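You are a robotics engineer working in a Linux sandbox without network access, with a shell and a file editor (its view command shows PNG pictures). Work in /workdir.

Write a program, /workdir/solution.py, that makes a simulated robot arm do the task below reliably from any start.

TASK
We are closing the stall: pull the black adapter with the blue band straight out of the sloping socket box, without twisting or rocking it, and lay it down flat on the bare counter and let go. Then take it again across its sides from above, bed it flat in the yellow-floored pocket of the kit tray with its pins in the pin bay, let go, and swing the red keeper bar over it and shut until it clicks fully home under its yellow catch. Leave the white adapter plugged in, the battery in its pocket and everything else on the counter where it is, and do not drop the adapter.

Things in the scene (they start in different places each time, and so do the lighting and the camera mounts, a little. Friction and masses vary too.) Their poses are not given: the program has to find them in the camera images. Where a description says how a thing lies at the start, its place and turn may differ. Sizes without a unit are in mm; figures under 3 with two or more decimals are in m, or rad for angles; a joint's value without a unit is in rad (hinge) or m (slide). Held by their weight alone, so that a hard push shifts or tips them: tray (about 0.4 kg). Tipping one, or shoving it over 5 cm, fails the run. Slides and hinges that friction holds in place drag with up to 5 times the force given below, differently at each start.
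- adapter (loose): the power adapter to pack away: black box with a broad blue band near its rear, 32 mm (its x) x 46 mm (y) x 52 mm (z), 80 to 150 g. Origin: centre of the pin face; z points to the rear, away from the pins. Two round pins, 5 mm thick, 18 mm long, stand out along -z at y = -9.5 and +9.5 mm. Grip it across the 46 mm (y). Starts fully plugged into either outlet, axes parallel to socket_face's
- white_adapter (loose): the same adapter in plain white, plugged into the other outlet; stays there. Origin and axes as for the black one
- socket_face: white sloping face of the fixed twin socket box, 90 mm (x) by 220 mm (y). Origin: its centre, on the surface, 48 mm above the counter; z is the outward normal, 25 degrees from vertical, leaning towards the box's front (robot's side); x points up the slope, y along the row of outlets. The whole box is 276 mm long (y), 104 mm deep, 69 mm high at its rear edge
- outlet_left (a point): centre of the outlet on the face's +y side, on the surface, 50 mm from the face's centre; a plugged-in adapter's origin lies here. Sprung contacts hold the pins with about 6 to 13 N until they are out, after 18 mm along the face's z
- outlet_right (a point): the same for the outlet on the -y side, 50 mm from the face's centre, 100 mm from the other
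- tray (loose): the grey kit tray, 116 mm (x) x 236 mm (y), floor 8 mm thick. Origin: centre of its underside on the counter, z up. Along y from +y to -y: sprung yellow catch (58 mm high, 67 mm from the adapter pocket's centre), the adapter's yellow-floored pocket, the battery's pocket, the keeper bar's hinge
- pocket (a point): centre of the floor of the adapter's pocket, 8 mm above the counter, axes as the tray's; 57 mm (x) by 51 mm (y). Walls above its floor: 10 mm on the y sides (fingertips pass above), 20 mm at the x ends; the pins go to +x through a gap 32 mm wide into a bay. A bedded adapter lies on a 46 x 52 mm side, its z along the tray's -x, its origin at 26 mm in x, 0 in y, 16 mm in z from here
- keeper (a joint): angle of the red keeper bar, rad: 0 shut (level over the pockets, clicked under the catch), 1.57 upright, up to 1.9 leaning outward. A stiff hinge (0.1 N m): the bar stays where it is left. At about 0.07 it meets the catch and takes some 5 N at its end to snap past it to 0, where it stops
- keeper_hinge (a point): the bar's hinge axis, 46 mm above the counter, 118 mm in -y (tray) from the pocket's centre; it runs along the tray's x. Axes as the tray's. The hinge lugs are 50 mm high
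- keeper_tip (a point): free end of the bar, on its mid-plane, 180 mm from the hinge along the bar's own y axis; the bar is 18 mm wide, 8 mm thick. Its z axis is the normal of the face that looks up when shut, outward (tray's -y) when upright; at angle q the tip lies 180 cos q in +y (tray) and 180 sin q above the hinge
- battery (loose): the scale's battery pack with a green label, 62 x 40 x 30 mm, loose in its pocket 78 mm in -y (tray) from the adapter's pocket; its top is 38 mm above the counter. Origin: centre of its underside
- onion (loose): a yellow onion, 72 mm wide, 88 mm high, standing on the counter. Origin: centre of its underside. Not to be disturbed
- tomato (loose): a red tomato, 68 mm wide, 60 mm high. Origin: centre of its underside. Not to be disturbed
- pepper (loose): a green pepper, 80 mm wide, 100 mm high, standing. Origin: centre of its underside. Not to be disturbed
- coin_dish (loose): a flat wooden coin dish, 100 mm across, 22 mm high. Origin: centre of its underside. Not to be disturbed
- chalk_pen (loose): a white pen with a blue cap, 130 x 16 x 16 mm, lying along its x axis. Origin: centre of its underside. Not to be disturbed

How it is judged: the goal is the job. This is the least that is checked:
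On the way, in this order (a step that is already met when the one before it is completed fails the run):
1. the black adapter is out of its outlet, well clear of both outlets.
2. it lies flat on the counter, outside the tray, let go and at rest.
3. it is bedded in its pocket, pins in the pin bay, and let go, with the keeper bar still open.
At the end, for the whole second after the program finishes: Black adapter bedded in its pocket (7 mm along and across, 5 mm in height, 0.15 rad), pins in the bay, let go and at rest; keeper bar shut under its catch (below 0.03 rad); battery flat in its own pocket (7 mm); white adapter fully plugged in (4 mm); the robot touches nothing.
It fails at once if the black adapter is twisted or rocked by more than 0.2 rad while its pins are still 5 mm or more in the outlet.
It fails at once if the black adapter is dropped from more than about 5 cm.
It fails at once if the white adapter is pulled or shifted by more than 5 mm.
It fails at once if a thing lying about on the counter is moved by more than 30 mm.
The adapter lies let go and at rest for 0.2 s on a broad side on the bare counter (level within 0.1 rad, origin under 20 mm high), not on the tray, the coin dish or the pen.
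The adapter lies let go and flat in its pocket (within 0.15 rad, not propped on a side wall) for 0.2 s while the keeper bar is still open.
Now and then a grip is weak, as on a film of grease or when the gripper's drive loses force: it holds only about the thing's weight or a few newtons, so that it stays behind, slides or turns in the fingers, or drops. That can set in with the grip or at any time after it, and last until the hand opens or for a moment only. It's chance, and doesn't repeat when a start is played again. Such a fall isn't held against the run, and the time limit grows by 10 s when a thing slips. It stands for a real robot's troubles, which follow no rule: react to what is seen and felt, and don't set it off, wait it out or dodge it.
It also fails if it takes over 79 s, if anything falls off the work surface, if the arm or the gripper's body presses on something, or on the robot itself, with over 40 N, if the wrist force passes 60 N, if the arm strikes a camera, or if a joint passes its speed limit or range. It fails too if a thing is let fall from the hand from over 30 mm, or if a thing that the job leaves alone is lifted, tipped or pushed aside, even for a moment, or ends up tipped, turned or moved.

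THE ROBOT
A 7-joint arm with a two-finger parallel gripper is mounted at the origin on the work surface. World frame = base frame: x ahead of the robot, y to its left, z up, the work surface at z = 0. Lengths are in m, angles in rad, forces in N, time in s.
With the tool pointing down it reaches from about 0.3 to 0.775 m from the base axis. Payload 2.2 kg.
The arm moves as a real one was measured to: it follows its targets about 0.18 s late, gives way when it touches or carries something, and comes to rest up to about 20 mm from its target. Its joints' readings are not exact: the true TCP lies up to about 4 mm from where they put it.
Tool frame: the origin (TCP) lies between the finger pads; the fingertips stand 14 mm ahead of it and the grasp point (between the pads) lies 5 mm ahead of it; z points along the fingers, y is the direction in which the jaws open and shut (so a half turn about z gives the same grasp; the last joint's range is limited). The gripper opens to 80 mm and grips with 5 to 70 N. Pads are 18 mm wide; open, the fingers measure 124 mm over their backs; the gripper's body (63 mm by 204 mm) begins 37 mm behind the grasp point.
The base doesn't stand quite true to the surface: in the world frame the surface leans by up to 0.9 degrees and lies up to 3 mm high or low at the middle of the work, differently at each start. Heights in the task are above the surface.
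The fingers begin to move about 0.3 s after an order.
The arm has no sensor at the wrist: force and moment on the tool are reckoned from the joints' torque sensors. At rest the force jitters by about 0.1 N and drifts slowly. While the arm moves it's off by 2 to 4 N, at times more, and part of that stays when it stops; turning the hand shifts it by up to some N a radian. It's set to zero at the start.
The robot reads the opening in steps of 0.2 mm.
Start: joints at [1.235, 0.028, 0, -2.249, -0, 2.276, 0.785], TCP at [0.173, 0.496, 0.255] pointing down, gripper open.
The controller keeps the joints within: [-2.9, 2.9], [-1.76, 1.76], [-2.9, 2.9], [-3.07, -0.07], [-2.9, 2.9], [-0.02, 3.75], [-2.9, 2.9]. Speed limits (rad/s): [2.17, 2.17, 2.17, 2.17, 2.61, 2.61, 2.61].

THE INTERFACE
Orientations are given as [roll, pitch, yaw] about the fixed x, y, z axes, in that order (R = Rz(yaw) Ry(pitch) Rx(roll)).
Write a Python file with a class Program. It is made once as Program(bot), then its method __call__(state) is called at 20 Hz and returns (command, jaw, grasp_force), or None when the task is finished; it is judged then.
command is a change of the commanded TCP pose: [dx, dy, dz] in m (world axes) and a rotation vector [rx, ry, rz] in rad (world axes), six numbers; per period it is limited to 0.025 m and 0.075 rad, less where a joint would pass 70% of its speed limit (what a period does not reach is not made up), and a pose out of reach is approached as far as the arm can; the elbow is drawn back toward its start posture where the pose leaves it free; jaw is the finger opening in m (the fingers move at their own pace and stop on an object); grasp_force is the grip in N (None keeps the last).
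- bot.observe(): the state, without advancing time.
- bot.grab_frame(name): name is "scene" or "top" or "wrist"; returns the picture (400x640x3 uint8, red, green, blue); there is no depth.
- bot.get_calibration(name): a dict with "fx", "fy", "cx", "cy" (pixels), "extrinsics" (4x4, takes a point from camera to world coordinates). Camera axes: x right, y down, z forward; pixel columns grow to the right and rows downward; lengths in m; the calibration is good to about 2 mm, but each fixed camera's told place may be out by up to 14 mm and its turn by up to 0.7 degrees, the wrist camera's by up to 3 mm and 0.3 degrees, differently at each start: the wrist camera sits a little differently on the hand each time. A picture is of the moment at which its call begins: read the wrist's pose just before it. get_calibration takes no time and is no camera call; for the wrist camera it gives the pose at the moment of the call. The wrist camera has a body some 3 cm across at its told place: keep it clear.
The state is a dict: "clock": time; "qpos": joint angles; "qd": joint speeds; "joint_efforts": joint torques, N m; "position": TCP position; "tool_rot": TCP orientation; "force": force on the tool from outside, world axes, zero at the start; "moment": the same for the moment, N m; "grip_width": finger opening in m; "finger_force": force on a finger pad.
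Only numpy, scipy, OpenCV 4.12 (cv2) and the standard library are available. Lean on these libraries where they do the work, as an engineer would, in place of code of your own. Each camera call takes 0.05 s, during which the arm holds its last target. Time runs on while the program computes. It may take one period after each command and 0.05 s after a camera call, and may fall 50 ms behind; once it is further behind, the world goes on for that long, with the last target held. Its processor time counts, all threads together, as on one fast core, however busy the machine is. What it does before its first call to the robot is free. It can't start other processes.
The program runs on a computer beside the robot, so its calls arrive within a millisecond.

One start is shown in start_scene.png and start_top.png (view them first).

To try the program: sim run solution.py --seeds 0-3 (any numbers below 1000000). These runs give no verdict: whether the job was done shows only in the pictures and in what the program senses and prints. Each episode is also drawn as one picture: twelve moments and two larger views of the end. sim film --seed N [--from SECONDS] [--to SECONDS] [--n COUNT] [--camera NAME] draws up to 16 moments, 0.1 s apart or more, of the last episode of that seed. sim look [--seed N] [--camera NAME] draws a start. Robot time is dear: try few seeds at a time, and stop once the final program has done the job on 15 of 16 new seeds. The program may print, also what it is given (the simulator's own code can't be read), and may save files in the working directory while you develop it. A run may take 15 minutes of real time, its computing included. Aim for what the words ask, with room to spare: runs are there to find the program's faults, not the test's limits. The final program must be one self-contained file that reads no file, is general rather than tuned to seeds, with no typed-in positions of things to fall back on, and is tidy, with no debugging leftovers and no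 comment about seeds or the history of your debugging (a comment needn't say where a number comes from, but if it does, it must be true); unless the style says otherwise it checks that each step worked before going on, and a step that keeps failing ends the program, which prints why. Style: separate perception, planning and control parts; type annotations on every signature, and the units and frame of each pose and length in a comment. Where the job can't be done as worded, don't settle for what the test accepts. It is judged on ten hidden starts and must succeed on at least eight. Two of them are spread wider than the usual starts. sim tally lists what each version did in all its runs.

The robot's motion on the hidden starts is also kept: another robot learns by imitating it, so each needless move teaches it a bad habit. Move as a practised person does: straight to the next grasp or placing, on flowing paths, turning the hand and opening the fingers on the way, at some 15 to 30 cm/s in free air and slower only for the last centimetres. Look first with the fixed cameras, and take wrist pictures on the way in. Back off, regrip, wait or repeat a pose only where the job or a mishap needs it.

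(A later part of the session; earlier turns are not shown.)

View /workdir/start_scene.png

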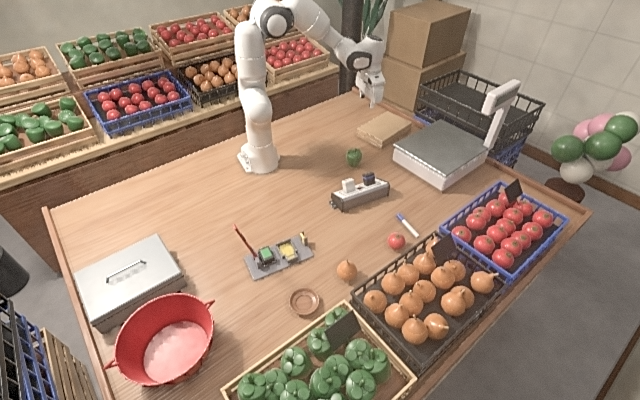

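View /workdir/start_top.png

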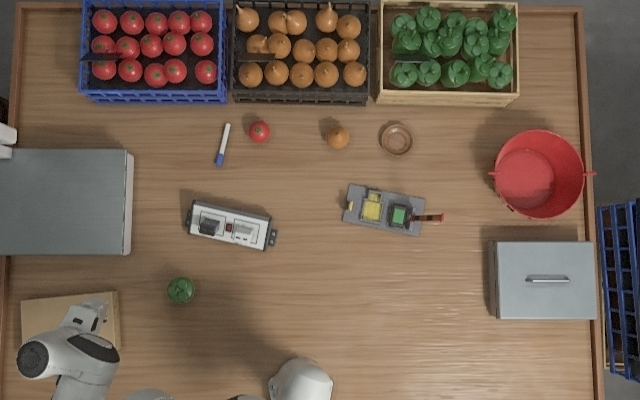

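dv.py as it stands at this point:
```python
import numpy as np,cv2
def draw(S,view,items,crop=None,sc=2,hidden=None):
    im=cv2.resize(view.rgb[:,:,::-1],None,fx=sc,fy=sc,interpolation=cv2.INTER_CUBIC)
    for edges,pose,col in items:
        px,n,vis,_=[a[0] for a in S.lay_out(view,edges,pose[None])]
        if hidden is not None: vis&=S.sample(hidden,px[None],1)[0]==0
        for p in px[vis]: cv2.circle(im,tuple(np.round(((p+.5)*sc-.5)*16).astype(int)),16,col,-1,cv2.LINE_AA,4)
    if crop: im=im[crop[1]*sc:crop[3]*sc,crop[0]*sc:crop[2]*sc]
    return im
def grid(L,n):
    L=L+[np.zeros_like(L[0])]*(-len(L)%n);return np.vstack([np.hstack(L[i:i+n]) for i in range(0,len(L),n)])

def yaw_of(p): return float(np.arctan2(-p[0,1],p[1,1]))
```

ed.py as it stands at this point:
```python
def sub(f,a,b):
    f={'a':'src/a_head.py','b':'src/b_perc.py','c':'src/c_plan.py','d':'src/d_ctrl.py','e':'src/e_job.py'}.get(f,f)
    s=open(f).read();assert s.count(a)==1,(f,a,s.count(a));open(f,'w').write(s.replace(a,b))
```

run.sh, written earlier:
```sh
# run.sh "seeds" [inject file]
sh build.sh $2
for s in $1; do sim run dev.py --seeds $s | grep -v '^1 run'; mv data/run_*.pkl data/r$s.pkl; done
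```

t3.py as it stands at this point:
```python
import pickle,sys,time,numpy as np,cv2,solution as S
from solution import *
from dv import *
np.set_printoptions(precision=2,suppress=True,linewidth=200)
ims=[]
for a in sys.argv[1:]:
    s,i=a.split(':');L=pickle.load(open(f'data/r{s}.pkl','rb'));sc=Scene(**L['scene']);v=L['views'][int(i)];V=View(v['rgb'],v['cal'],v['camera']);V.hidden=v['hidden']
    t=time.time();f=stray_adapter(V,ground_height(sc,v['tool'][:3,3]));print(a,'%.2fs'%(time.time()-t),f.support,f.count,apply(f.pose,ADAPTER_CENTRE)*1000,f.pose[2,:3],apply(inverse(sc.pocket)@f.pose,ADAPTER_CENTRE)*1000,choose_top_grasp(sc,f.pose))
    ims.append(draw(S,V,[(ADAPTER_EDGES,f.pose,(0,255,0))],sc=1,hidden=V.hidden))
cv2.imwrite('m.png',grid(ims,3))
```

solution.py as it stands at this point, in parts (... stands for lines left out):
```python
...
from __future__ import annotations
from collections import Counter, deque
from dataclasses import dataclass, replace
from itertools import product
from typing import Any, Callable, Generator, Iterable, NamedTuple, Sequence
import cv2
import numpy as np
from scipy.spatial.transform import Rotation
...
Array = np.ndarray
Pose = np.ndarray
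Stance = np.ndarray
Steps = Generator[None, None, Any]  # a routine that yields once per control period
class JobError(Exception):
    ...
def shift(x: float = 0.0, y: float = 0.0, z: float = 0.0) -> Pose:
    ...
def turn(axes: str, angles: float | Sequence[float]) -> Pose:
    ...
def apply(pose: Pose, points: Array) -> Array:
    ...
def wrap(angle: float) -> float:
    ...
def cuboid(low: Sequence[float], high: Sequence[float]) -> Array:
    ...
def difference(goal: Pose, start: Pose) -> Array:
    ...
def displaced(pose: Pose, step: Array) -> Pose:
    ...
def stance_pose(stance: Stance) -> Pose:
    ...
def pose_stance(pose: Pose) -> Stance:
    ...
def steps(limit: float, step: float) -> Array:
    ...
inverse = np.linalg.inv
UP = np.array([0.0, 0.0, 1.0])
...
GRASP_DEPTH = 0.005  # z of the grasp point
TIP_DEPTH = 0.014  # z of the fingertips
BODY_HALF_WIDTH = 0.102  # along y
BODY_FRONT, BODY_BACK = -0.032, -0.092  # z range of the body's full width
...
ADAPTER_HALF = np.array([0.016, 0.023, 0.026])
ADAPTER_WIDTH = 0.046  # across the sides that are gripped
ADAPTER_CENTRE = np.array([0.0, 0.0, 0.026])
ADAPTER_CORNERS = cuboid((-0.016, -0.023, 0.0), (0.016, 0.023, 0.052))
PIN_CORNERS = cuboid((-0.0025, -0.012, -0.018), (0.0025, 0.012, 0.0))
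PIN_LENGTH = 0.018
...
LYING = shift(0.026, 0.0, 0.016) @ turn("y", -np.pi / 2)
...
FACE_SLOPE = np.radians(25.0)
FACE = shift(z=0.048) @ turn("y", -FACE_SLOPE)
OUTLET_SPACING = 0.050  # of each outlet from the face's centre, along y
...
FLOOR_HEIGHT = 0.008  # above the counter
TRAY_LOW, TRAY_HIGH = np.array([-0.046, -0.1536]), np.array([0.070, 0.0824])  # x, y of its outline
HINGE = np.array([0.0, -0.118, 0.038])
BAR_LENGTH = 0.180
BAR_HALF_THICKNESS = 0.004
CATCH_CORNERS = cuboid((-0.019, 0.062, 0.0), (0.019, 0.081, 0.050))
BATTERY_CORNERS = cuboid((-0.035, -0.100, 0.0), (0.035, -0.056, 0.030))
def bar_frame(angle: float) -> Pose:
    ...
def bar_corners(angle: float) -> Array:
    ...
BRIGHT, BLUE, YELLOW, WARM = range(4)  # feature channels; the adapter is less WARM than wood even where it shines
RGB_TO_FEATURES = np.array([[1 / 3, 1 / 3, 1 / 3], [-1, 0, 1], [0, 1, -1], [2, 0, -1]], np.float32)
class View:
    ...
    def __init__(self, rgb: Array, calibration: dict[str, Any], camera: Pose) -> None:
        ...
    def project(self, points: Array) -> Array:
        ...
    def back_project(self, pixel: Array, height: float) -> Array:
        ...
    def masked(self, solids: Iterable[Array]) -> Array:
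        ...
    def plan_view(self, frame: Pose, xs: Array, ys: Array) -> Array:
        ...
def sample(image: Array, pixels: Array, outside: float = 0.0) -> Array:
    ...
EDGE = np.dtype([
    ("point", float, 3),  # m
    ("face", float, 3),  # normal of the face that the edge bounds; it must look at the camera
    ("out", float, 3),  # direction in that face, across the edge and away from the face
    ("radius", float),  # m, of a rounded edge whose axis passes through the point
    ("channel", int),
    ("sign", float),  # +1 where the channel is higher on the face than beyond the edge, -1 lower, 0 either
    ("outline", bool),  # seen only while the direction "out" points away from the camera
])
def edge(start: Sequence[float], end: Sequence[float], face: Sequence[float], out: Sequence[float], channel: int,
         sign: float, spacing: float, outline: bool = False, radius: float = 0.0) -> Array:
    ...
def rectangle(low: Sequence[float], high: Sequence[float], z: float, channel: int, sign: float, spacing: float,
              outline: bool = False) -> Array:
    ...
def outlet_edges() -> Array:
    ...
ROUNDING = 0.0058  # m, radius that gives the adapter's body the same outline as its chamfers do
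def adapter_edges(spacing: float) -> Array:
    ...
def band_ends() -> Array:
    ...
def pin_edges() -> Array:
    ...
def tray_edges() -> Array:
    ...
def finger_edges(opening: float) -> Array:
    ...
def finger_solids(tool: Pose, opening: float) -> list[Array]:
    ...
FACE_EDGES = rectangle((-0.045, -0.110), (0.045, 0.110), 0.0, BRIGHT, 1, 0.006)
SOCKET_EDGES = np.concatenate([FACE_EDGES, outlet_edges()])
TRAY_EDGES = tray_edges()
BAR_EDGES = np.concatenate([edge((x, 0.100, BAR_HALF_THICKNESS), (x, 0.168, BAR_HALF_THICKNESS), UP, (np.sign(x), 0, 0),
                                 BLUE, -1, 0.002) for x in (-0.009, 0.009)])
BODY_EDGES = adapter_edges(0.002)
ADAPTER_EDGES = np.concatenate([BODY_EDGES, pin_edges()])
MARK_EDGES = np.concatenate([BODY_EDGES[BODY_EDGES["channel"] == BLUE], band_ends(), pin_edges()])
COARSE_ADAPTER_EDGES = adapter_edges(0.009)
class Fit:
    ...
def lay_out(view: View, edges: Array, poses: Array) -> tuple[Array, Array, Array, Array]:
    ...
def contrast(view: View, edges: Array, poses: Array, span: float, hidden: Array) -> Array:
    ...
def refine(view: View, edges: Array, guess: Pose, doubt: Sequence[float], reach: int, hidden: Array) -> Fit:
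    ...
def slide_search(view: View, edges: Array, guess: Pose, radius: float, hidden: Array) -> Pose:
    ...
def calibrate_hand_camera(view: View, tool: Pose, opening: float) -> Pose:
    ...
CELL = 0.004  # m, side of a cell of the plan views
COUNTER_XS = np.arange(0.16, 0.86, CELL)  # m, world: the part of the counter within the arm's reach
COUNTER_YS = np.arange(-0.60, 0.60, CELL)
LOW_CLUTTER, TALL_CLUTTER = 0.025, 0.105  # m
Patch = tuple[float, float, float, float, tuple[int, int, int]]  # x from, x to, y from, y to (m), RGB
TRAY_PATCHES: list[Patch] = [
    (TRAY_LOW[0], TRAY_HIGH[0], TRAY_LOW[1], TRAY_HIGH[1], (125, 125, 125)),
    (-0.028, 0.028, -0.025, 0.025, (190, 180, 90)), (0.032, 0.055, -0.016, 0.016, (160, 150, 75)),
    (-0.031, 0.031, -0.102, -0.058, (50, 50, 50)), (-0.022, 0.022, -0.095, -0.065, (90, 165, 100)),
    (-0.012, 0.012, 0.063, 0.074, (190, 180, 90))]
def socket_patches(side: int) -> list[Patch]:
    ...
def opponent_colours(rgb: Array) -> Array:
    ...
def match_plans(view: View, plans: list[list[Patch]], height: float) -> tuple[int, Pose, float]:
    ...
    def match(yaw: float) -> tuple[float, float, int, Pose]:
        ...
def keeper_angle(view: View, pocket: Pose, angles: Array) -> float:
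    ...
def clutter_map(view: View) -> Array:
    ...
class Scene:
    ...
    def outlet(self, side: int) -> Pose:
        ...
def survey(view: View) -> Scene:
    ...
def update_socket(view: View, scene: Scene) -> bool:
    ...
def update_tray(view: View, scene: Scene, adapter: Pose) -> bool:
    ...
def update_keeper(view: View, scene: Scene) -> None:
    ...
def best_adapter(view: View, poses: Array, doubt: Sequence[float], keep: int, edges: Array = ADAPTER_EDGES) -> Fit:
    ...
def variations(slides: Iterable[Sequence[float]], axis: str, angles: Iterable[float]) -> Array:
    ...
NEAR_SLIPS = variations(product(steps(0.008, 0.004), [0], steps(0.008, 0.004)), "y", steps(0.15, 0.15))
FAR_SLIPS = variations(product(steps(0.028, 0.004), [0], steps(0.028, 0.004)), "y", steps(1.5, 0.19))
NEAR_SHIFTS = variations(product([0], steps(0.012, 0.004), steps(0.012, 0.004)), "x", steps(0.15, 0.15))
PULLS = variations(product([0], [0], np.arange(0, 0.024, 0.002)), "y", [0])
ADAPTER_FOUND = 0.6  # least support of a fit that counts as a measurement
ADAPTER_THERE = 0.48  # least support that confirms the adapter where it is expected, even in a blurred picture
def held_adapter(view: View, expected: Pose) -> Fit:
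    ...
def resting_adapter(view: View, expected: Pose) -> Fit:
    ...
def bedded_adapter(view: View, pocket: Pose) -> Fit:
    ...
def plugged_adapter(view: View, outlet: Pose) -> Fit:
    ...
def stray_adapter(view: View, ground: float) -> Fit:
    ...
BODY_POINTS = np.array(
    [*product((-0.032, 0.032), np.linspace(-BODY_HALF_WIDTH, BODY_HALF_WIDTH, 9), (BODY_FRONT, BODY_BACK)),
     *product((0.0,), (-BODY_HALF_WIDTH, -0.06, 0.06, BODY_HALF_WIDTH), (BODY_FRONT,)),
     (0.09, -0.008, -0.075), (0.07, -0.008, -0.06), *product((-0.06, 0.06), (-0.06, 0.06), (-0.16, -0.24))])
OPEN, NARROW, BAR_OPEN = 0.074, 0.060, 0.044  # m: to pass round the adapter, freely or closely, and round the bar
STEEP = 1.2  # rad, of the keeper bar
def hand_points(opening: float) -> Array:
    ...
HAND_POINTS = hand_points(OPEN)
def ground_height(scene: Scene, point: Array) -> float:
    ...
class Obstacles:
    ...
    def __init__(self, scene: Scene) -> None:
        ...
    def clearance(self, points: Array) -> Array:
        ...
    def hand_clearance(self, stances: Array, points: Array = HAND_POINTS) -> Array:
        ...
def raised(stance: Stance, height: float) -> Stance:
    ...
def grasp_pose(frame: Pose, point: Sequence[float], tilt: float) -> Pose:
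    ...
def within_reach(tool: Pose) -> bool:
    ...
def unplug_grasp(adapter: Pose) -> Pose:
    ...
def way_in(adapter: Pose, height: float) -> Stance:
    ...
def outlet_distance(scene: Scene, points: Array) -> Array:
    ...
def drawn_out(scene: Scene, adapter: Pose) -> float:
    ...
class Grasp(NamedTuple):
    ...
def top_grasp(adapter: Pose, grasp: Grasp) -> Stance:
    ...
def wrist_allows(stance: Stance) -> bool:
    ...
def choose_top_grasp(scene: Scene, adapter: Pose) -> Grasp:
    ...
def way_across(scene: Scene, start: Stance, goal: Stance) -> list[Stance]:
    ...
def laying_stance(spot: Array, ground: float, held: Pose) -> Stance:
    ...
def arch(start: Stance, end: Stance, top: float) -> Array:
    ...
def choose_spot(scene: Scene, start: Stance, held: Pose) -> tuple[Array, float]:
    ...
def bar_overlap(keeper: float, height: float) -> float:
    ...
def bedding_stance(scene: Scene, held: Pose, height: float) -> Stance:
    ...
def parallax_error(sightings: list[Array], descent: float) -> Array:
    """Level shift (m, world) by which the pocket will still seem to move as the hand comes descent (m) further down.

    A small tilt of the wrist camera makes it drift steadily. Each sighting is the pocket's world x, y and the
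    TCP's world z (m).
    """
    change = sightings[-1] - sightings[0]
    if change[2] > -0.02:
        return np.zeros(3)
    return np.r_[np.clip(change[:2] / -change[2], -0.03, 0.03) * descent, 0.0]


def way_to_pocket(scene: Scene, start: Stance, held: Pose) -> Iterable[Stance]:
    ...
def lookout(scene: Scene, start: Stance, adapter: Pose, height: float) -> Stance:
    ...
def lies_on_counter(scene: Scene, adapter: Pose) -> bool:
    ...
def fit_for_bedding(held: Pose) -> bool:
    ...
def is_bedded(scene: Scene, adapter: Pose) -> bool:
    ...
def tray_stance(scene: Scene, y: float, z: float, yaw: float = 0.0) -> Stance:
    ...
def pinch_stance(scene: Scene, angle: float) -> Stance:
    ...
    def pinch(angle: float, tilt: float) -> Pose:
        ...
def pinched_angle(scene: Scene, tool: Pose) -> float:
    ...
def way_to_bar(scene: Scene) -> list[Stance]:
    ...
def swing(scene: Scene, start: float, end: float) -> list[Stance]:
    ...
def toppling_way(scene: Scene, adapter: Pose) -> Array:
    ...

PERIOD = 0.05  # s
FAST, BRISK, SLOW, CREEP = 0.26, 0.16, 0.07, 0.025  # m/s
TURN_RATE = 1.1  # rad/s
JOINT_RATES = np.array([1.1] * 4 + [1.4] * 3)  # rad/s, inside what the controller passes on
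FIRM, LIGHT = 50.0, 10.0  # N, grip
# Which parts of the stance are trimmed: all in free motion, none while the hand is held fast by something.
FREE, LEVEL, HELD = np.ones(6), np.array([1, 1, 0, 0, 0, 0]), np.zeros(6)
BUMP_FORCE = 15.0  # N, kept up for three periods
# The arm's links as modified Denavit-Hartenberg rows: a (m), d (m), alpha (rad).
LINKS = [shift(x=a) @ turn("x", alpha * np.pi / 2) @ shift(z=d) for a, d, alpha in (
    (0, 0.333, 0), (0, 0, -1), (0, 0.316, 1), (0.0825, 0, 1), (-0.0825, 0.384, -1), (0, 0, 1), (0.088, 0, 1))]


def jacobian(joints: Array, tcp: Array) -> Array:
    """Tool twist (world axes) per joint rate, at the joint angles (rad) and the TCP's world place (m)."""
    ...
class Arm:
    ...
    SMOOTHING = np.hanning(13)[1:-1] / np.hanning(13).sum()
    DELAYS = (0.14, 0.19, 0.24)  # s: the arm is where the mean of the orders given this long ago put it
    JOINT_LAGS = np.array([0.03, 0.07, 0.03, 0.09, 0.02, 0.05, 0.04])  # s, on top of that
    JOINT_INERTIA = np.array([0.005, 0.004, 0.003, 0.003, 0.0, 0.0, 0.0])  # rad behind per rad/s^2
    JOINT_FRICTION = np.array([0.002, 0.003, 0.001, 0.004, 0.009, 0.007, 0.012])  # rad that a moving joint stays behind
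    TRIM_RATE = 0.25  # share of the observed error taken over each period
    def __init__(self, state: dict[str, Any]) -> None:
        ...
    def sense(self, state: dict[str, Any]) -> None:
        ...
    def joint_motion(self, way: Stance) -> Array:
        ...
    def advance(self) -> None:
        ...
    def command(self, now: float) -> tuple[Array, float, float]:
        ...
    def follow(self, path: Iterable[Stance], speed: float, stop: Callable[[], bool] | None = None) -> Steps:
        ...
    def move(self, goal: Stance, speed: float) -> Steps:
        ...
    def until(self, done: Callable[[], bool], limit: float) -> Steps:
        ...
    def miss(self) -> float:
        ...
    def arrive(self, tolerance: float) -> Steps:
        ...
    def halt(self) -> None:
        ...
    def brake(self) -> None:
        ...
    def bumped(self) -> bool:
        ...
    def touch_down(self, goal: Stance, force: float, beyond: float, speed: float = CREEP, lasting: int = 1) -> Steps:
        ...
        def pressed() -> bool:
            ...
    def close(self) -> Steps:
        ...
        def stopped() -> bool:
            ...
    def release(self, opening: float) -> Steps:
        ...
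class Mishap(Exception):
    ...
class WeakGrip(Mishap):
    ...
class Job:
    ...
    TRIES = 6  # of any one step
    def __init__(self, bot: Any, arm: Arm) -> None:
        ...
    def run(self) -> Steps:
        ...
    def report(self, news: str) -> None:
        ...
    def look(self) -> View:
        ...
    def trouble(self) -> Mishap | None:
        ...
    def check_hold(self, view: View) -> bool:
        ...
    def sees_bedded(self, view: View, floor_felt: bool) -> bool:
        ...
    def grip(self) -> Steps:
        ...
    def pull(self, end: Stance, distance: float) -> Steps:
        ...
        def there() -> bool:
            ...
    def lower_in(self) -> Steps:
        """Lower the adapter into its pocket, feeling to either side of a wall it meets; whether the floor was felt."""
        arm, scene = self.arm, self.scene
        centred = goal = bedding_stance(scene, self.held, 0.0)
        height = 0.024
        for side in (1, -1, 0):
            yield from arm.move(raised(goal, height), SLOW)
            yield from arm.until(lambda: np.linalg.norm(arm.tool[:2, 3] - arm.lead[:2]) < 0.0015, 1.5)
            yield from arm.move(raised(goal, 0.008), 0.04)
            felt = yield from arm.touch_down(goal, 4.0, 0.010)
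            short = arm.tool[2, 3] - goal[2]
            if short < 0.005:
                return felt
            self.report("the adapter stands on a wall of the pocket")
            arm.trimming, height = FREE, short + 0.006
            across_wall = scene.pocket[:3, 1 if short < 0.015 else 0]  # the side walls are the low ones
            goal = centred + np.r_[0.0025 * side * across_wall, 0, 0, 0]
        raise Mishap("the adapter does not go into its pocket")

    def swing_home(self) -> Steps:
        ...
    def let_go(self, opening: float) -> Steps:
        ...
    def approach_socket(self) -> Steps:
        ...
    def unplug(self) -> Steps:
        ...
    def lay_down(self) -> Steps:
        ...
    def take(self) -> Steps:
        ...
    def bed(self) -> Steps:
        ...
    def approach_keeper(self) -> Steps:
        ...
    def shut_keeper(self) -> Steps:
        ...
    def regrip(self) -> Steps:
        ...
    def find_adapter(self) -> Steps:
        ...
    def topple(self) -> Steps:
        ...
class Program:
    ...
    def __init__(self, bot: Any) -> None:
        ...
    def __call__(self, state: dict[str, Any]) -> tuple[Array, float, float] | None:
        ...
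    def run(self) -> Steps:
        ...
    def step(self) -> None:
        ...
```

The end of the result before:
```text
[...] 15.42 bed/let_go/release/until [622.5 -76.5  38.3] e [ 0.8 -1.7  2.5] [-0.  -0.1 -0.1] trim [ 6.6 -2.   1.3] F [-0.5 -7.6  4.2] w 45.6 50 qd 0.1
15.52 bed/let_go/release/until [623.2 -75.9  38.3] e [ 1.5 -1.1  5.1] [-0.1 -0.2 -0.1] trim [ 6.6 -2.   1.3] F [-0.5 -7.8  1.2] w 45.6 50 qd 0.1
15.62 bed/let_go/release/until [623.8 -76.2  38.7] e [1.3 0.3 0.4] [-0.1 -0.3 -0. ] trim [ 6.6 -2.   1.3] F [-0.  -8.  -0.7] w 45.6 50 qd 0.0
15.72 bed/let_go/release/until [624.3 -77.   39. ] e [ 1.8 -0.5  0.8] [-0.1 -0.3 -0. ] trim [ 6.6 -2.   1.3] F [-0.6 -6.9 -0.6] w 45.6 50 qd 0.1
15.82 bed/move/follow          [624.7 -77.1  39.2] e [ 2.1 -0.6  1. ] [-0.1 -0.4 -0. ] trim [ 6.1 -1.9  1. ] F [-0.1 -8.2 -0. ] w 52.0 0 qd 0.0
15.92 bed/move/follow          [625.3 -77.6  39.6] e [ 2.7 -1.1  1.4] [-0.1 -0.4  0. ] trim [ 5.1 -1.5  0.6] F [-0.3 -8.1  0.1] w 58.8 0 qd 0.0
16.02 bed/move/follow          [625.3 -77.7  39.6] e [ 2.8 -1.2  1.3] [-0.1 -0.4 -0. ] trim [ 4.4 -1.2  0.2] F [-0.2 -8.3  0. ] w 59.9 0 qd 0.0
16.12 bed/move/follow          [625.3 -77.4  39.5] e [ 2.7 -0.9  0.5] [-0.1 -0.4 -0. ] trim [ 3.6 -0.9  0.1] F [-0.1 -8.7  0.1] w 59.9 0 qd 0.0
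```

```bash
cd /workdir; cat > t14.py <<'E'
import pickle,sys,numpy as np,cv2
from solution import *
from dv import grid
ims=[]
for s in sys.argv[1:]:
  L=pickle.load(open(f'data/r{s}.pkl','rb'));K=[k for k in L['ticks'] if k['ph'].startswith('bed')];n=next(i for i,k in enumerate(K) if 'let_go' in k['ph'] or i==len(K)-1);K=K[max(0,n-55):n]
  im=np.full((240,480,3),255,'u1');Y=lambda v:int(120-v*1000*20)
  for v in(-.0025,0,.0025):cv2.line(im,(0,Y(v)),(480,Y(v)),(200,200,200))
  g=K[-1]
  for f,c in((lambda k:k['st']['position'][1]-g['lead'][1],(0,0,255)),(lambda k:k['exp'][1]-g['lead'][1],(0,0,0)),(lambda k:k['trim'][1]-g['trim'][1],(255,0,0)),(lambda k:k['cmd'][1,3]-g['cmd'][1,3],(255,200,0)),(lambda k:k['st']['position'][0]-g['lead'][0],(0,180,0))):
    cv2.polylines(im,[np.array([(int(480+(k['st']['clock']-g['st']['clock'])*160),Y(f(k))) for k in K])],False,c,1,cv2.LINE_AA)
  for h in(.02,.01):
    t=next(k['st']['clock'] for k in K if k['st']['position'][2]<g['st']['position'][2]+h);x=int(480+(t-g['st']['clock'])*160);cv2.line(im,(x,0),(x,240),(150,150,150))
  cv2.putText(im,'%s r=%.2f'%(s,np.hypot(*g['lead'][:2])),(5,230),0,.6,(0,0,0),1);ims.append(cv2.copyMakeBorder(im,1,1,1,1,0))
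cv2.imwrite('m.png',grid(ims,4))
E
python3 t14.py 29 28 26 101 102 25 24 23 22 21 20 9 7 6 5 1
```

View /workdir/m.png

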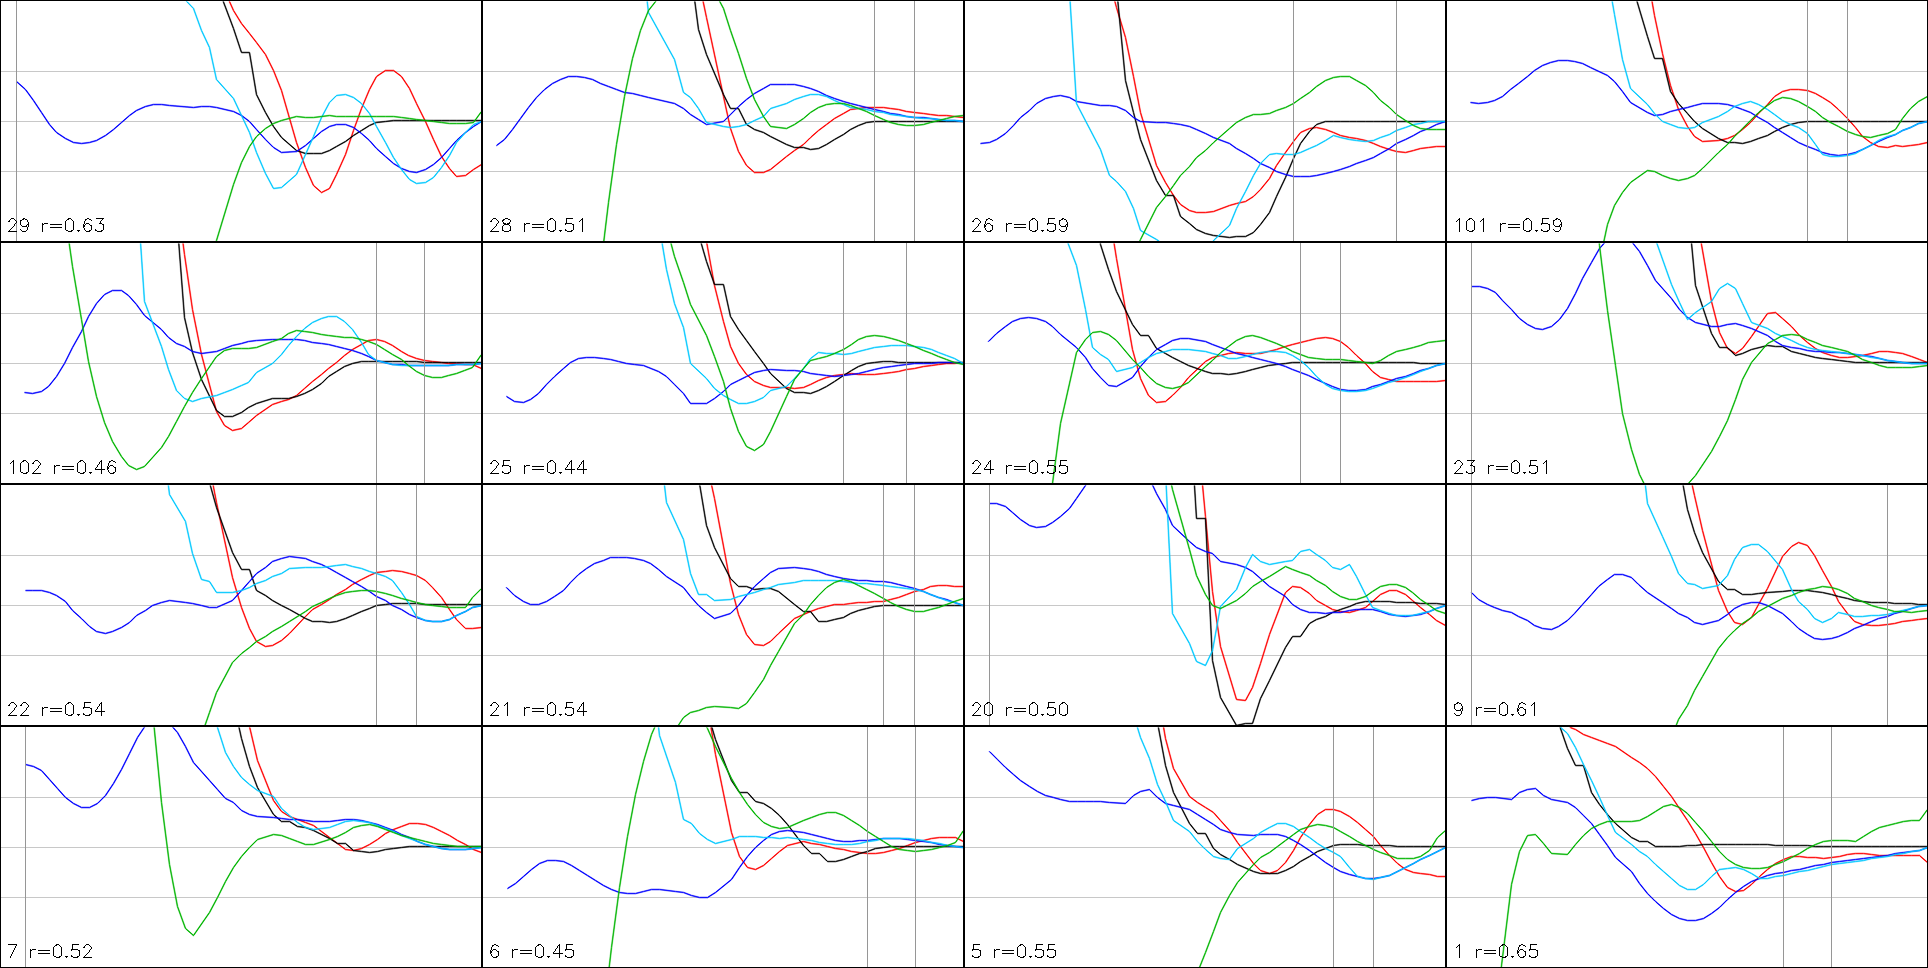

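```bash
cd /workdir; python3 - <<'E'
from ed import sub
sub('d','''FREE, LEVEL, HELD = np.ones(6), np.array([1, 1, 0, 0, 0, 0]), np.zeros(6)
''','''FREE, LEVEL, HELD = np.ones(6), np.array([1, 1, 0, 0, 0, 0]), np.zeros(6)
STEADY = np.array([0.4, 0.4, 1, 0.4, 0.4, 0.4])  # for fine placing: at the full rate an outstretched arm sways
''')
sub('e','''        height = 0.024
        for side in (1, -1, 0):
''','''        height = 0.024
        for side in (1, -1, 0):
            arm.trimming = STEADY
''')
sub('e',"arm.trimming, height = FREE, short + 0.006","height = short + 0.010")
sub('e',"0.0025 * side","0.003 * side")
sub('c','''    change = sightings[-1] - sightings[0]
    if change[2] > -0.02:
        return np.zeros(3)
    return np.r_[np.clip(change[:2] / -change[2], -0.03, 0.03) * descent, 0.0]
''','''    for earlier in sightings[:-1]:
        drift, drop = sightings[-1][:2] - earlier[:2], earlier[2] - sightings[-1][2]
        if drop > 0.02 and np.linalg.norm(drift) < 0.04 * drop:  # more than that is a poor sighting
            return np.r_[drift * descent / drop, 0.0]
    return np.zeros(3)
''')
E
sh run.sh "29 9" | grep -v -e drawn -e printed; sed -i 's/0.0050/-0.0042/' inj2.py; sh run.sh 27 inj2.py | grep -v -e drawn -e printed; python3 t12.py 29 9 27; python3 t14.py 29 9 27
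```

View /workdir/m.png

```text
seed 29: ran (25.02 s, 0.42 s of it while the program computed)
  peaks (forces smoothed over 0.04 s; joint_speed as a share of its limit): {'wrist_N': 24.61, 'joint_speed': 0.65}
    Done: the adapter is packed and the keeper bar is shut.
seed 9: ran (26.57 s, 0.52 s of it while the program computed)
  peaks (forces smoothed over 0.04 s; joint_speed as a share of its limit): {'wrist_N': 21.6, 'joint_speed': 0.68}
    Done: the adapter is packed and the keeper bar is shut.
seed 27: ran (30.27 s, 0.33 s of it while the program computed)
  peaks (forces smoothed over 0.04 s; joint_speed as a share of its limit): {'wrist_N': 27.83, 'joint_speed': 0.68}
    5.4 s: the grip has lost its force
    parallax [0.00047491 0.00099654 0.        ]
    18.5 s: the adapter stands on a wall of the pocket
    Done: the adapter is packed and the keeper bar is shut.
29 looks [ 0.4 -1.8] [-0.2 -0.4] [-0.  0.] [-0.1  0.2] held y -0.5 entry [-0.3  0.3 24.3] release [ 2.3 -0.5 17.8] seen [ 1.6 -1.9 17.1] aim [-0.1 -0. ]
9 looks [ 0.4 -1.1] [ 0.  -0.9] [0. 0.] [ 0.2 -0.2] held y -0.0 entry [-0.6  2.3 24.7] release [ 2.  -1.  17.9] seen [ 1.4 -2.4 16.7] aim [-0.5  0.9]
27 looks [-0.9 -1.3] [-0.3 -0.5] [0. 0.] [-0.3 -0.5] held y 0.2 entry [ 0.3 -1.  23.9] release [ 0.8 -0.8 17.1] seen [ 0.1 -2.4 16.4] aim [ 0.  -0.2]
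```

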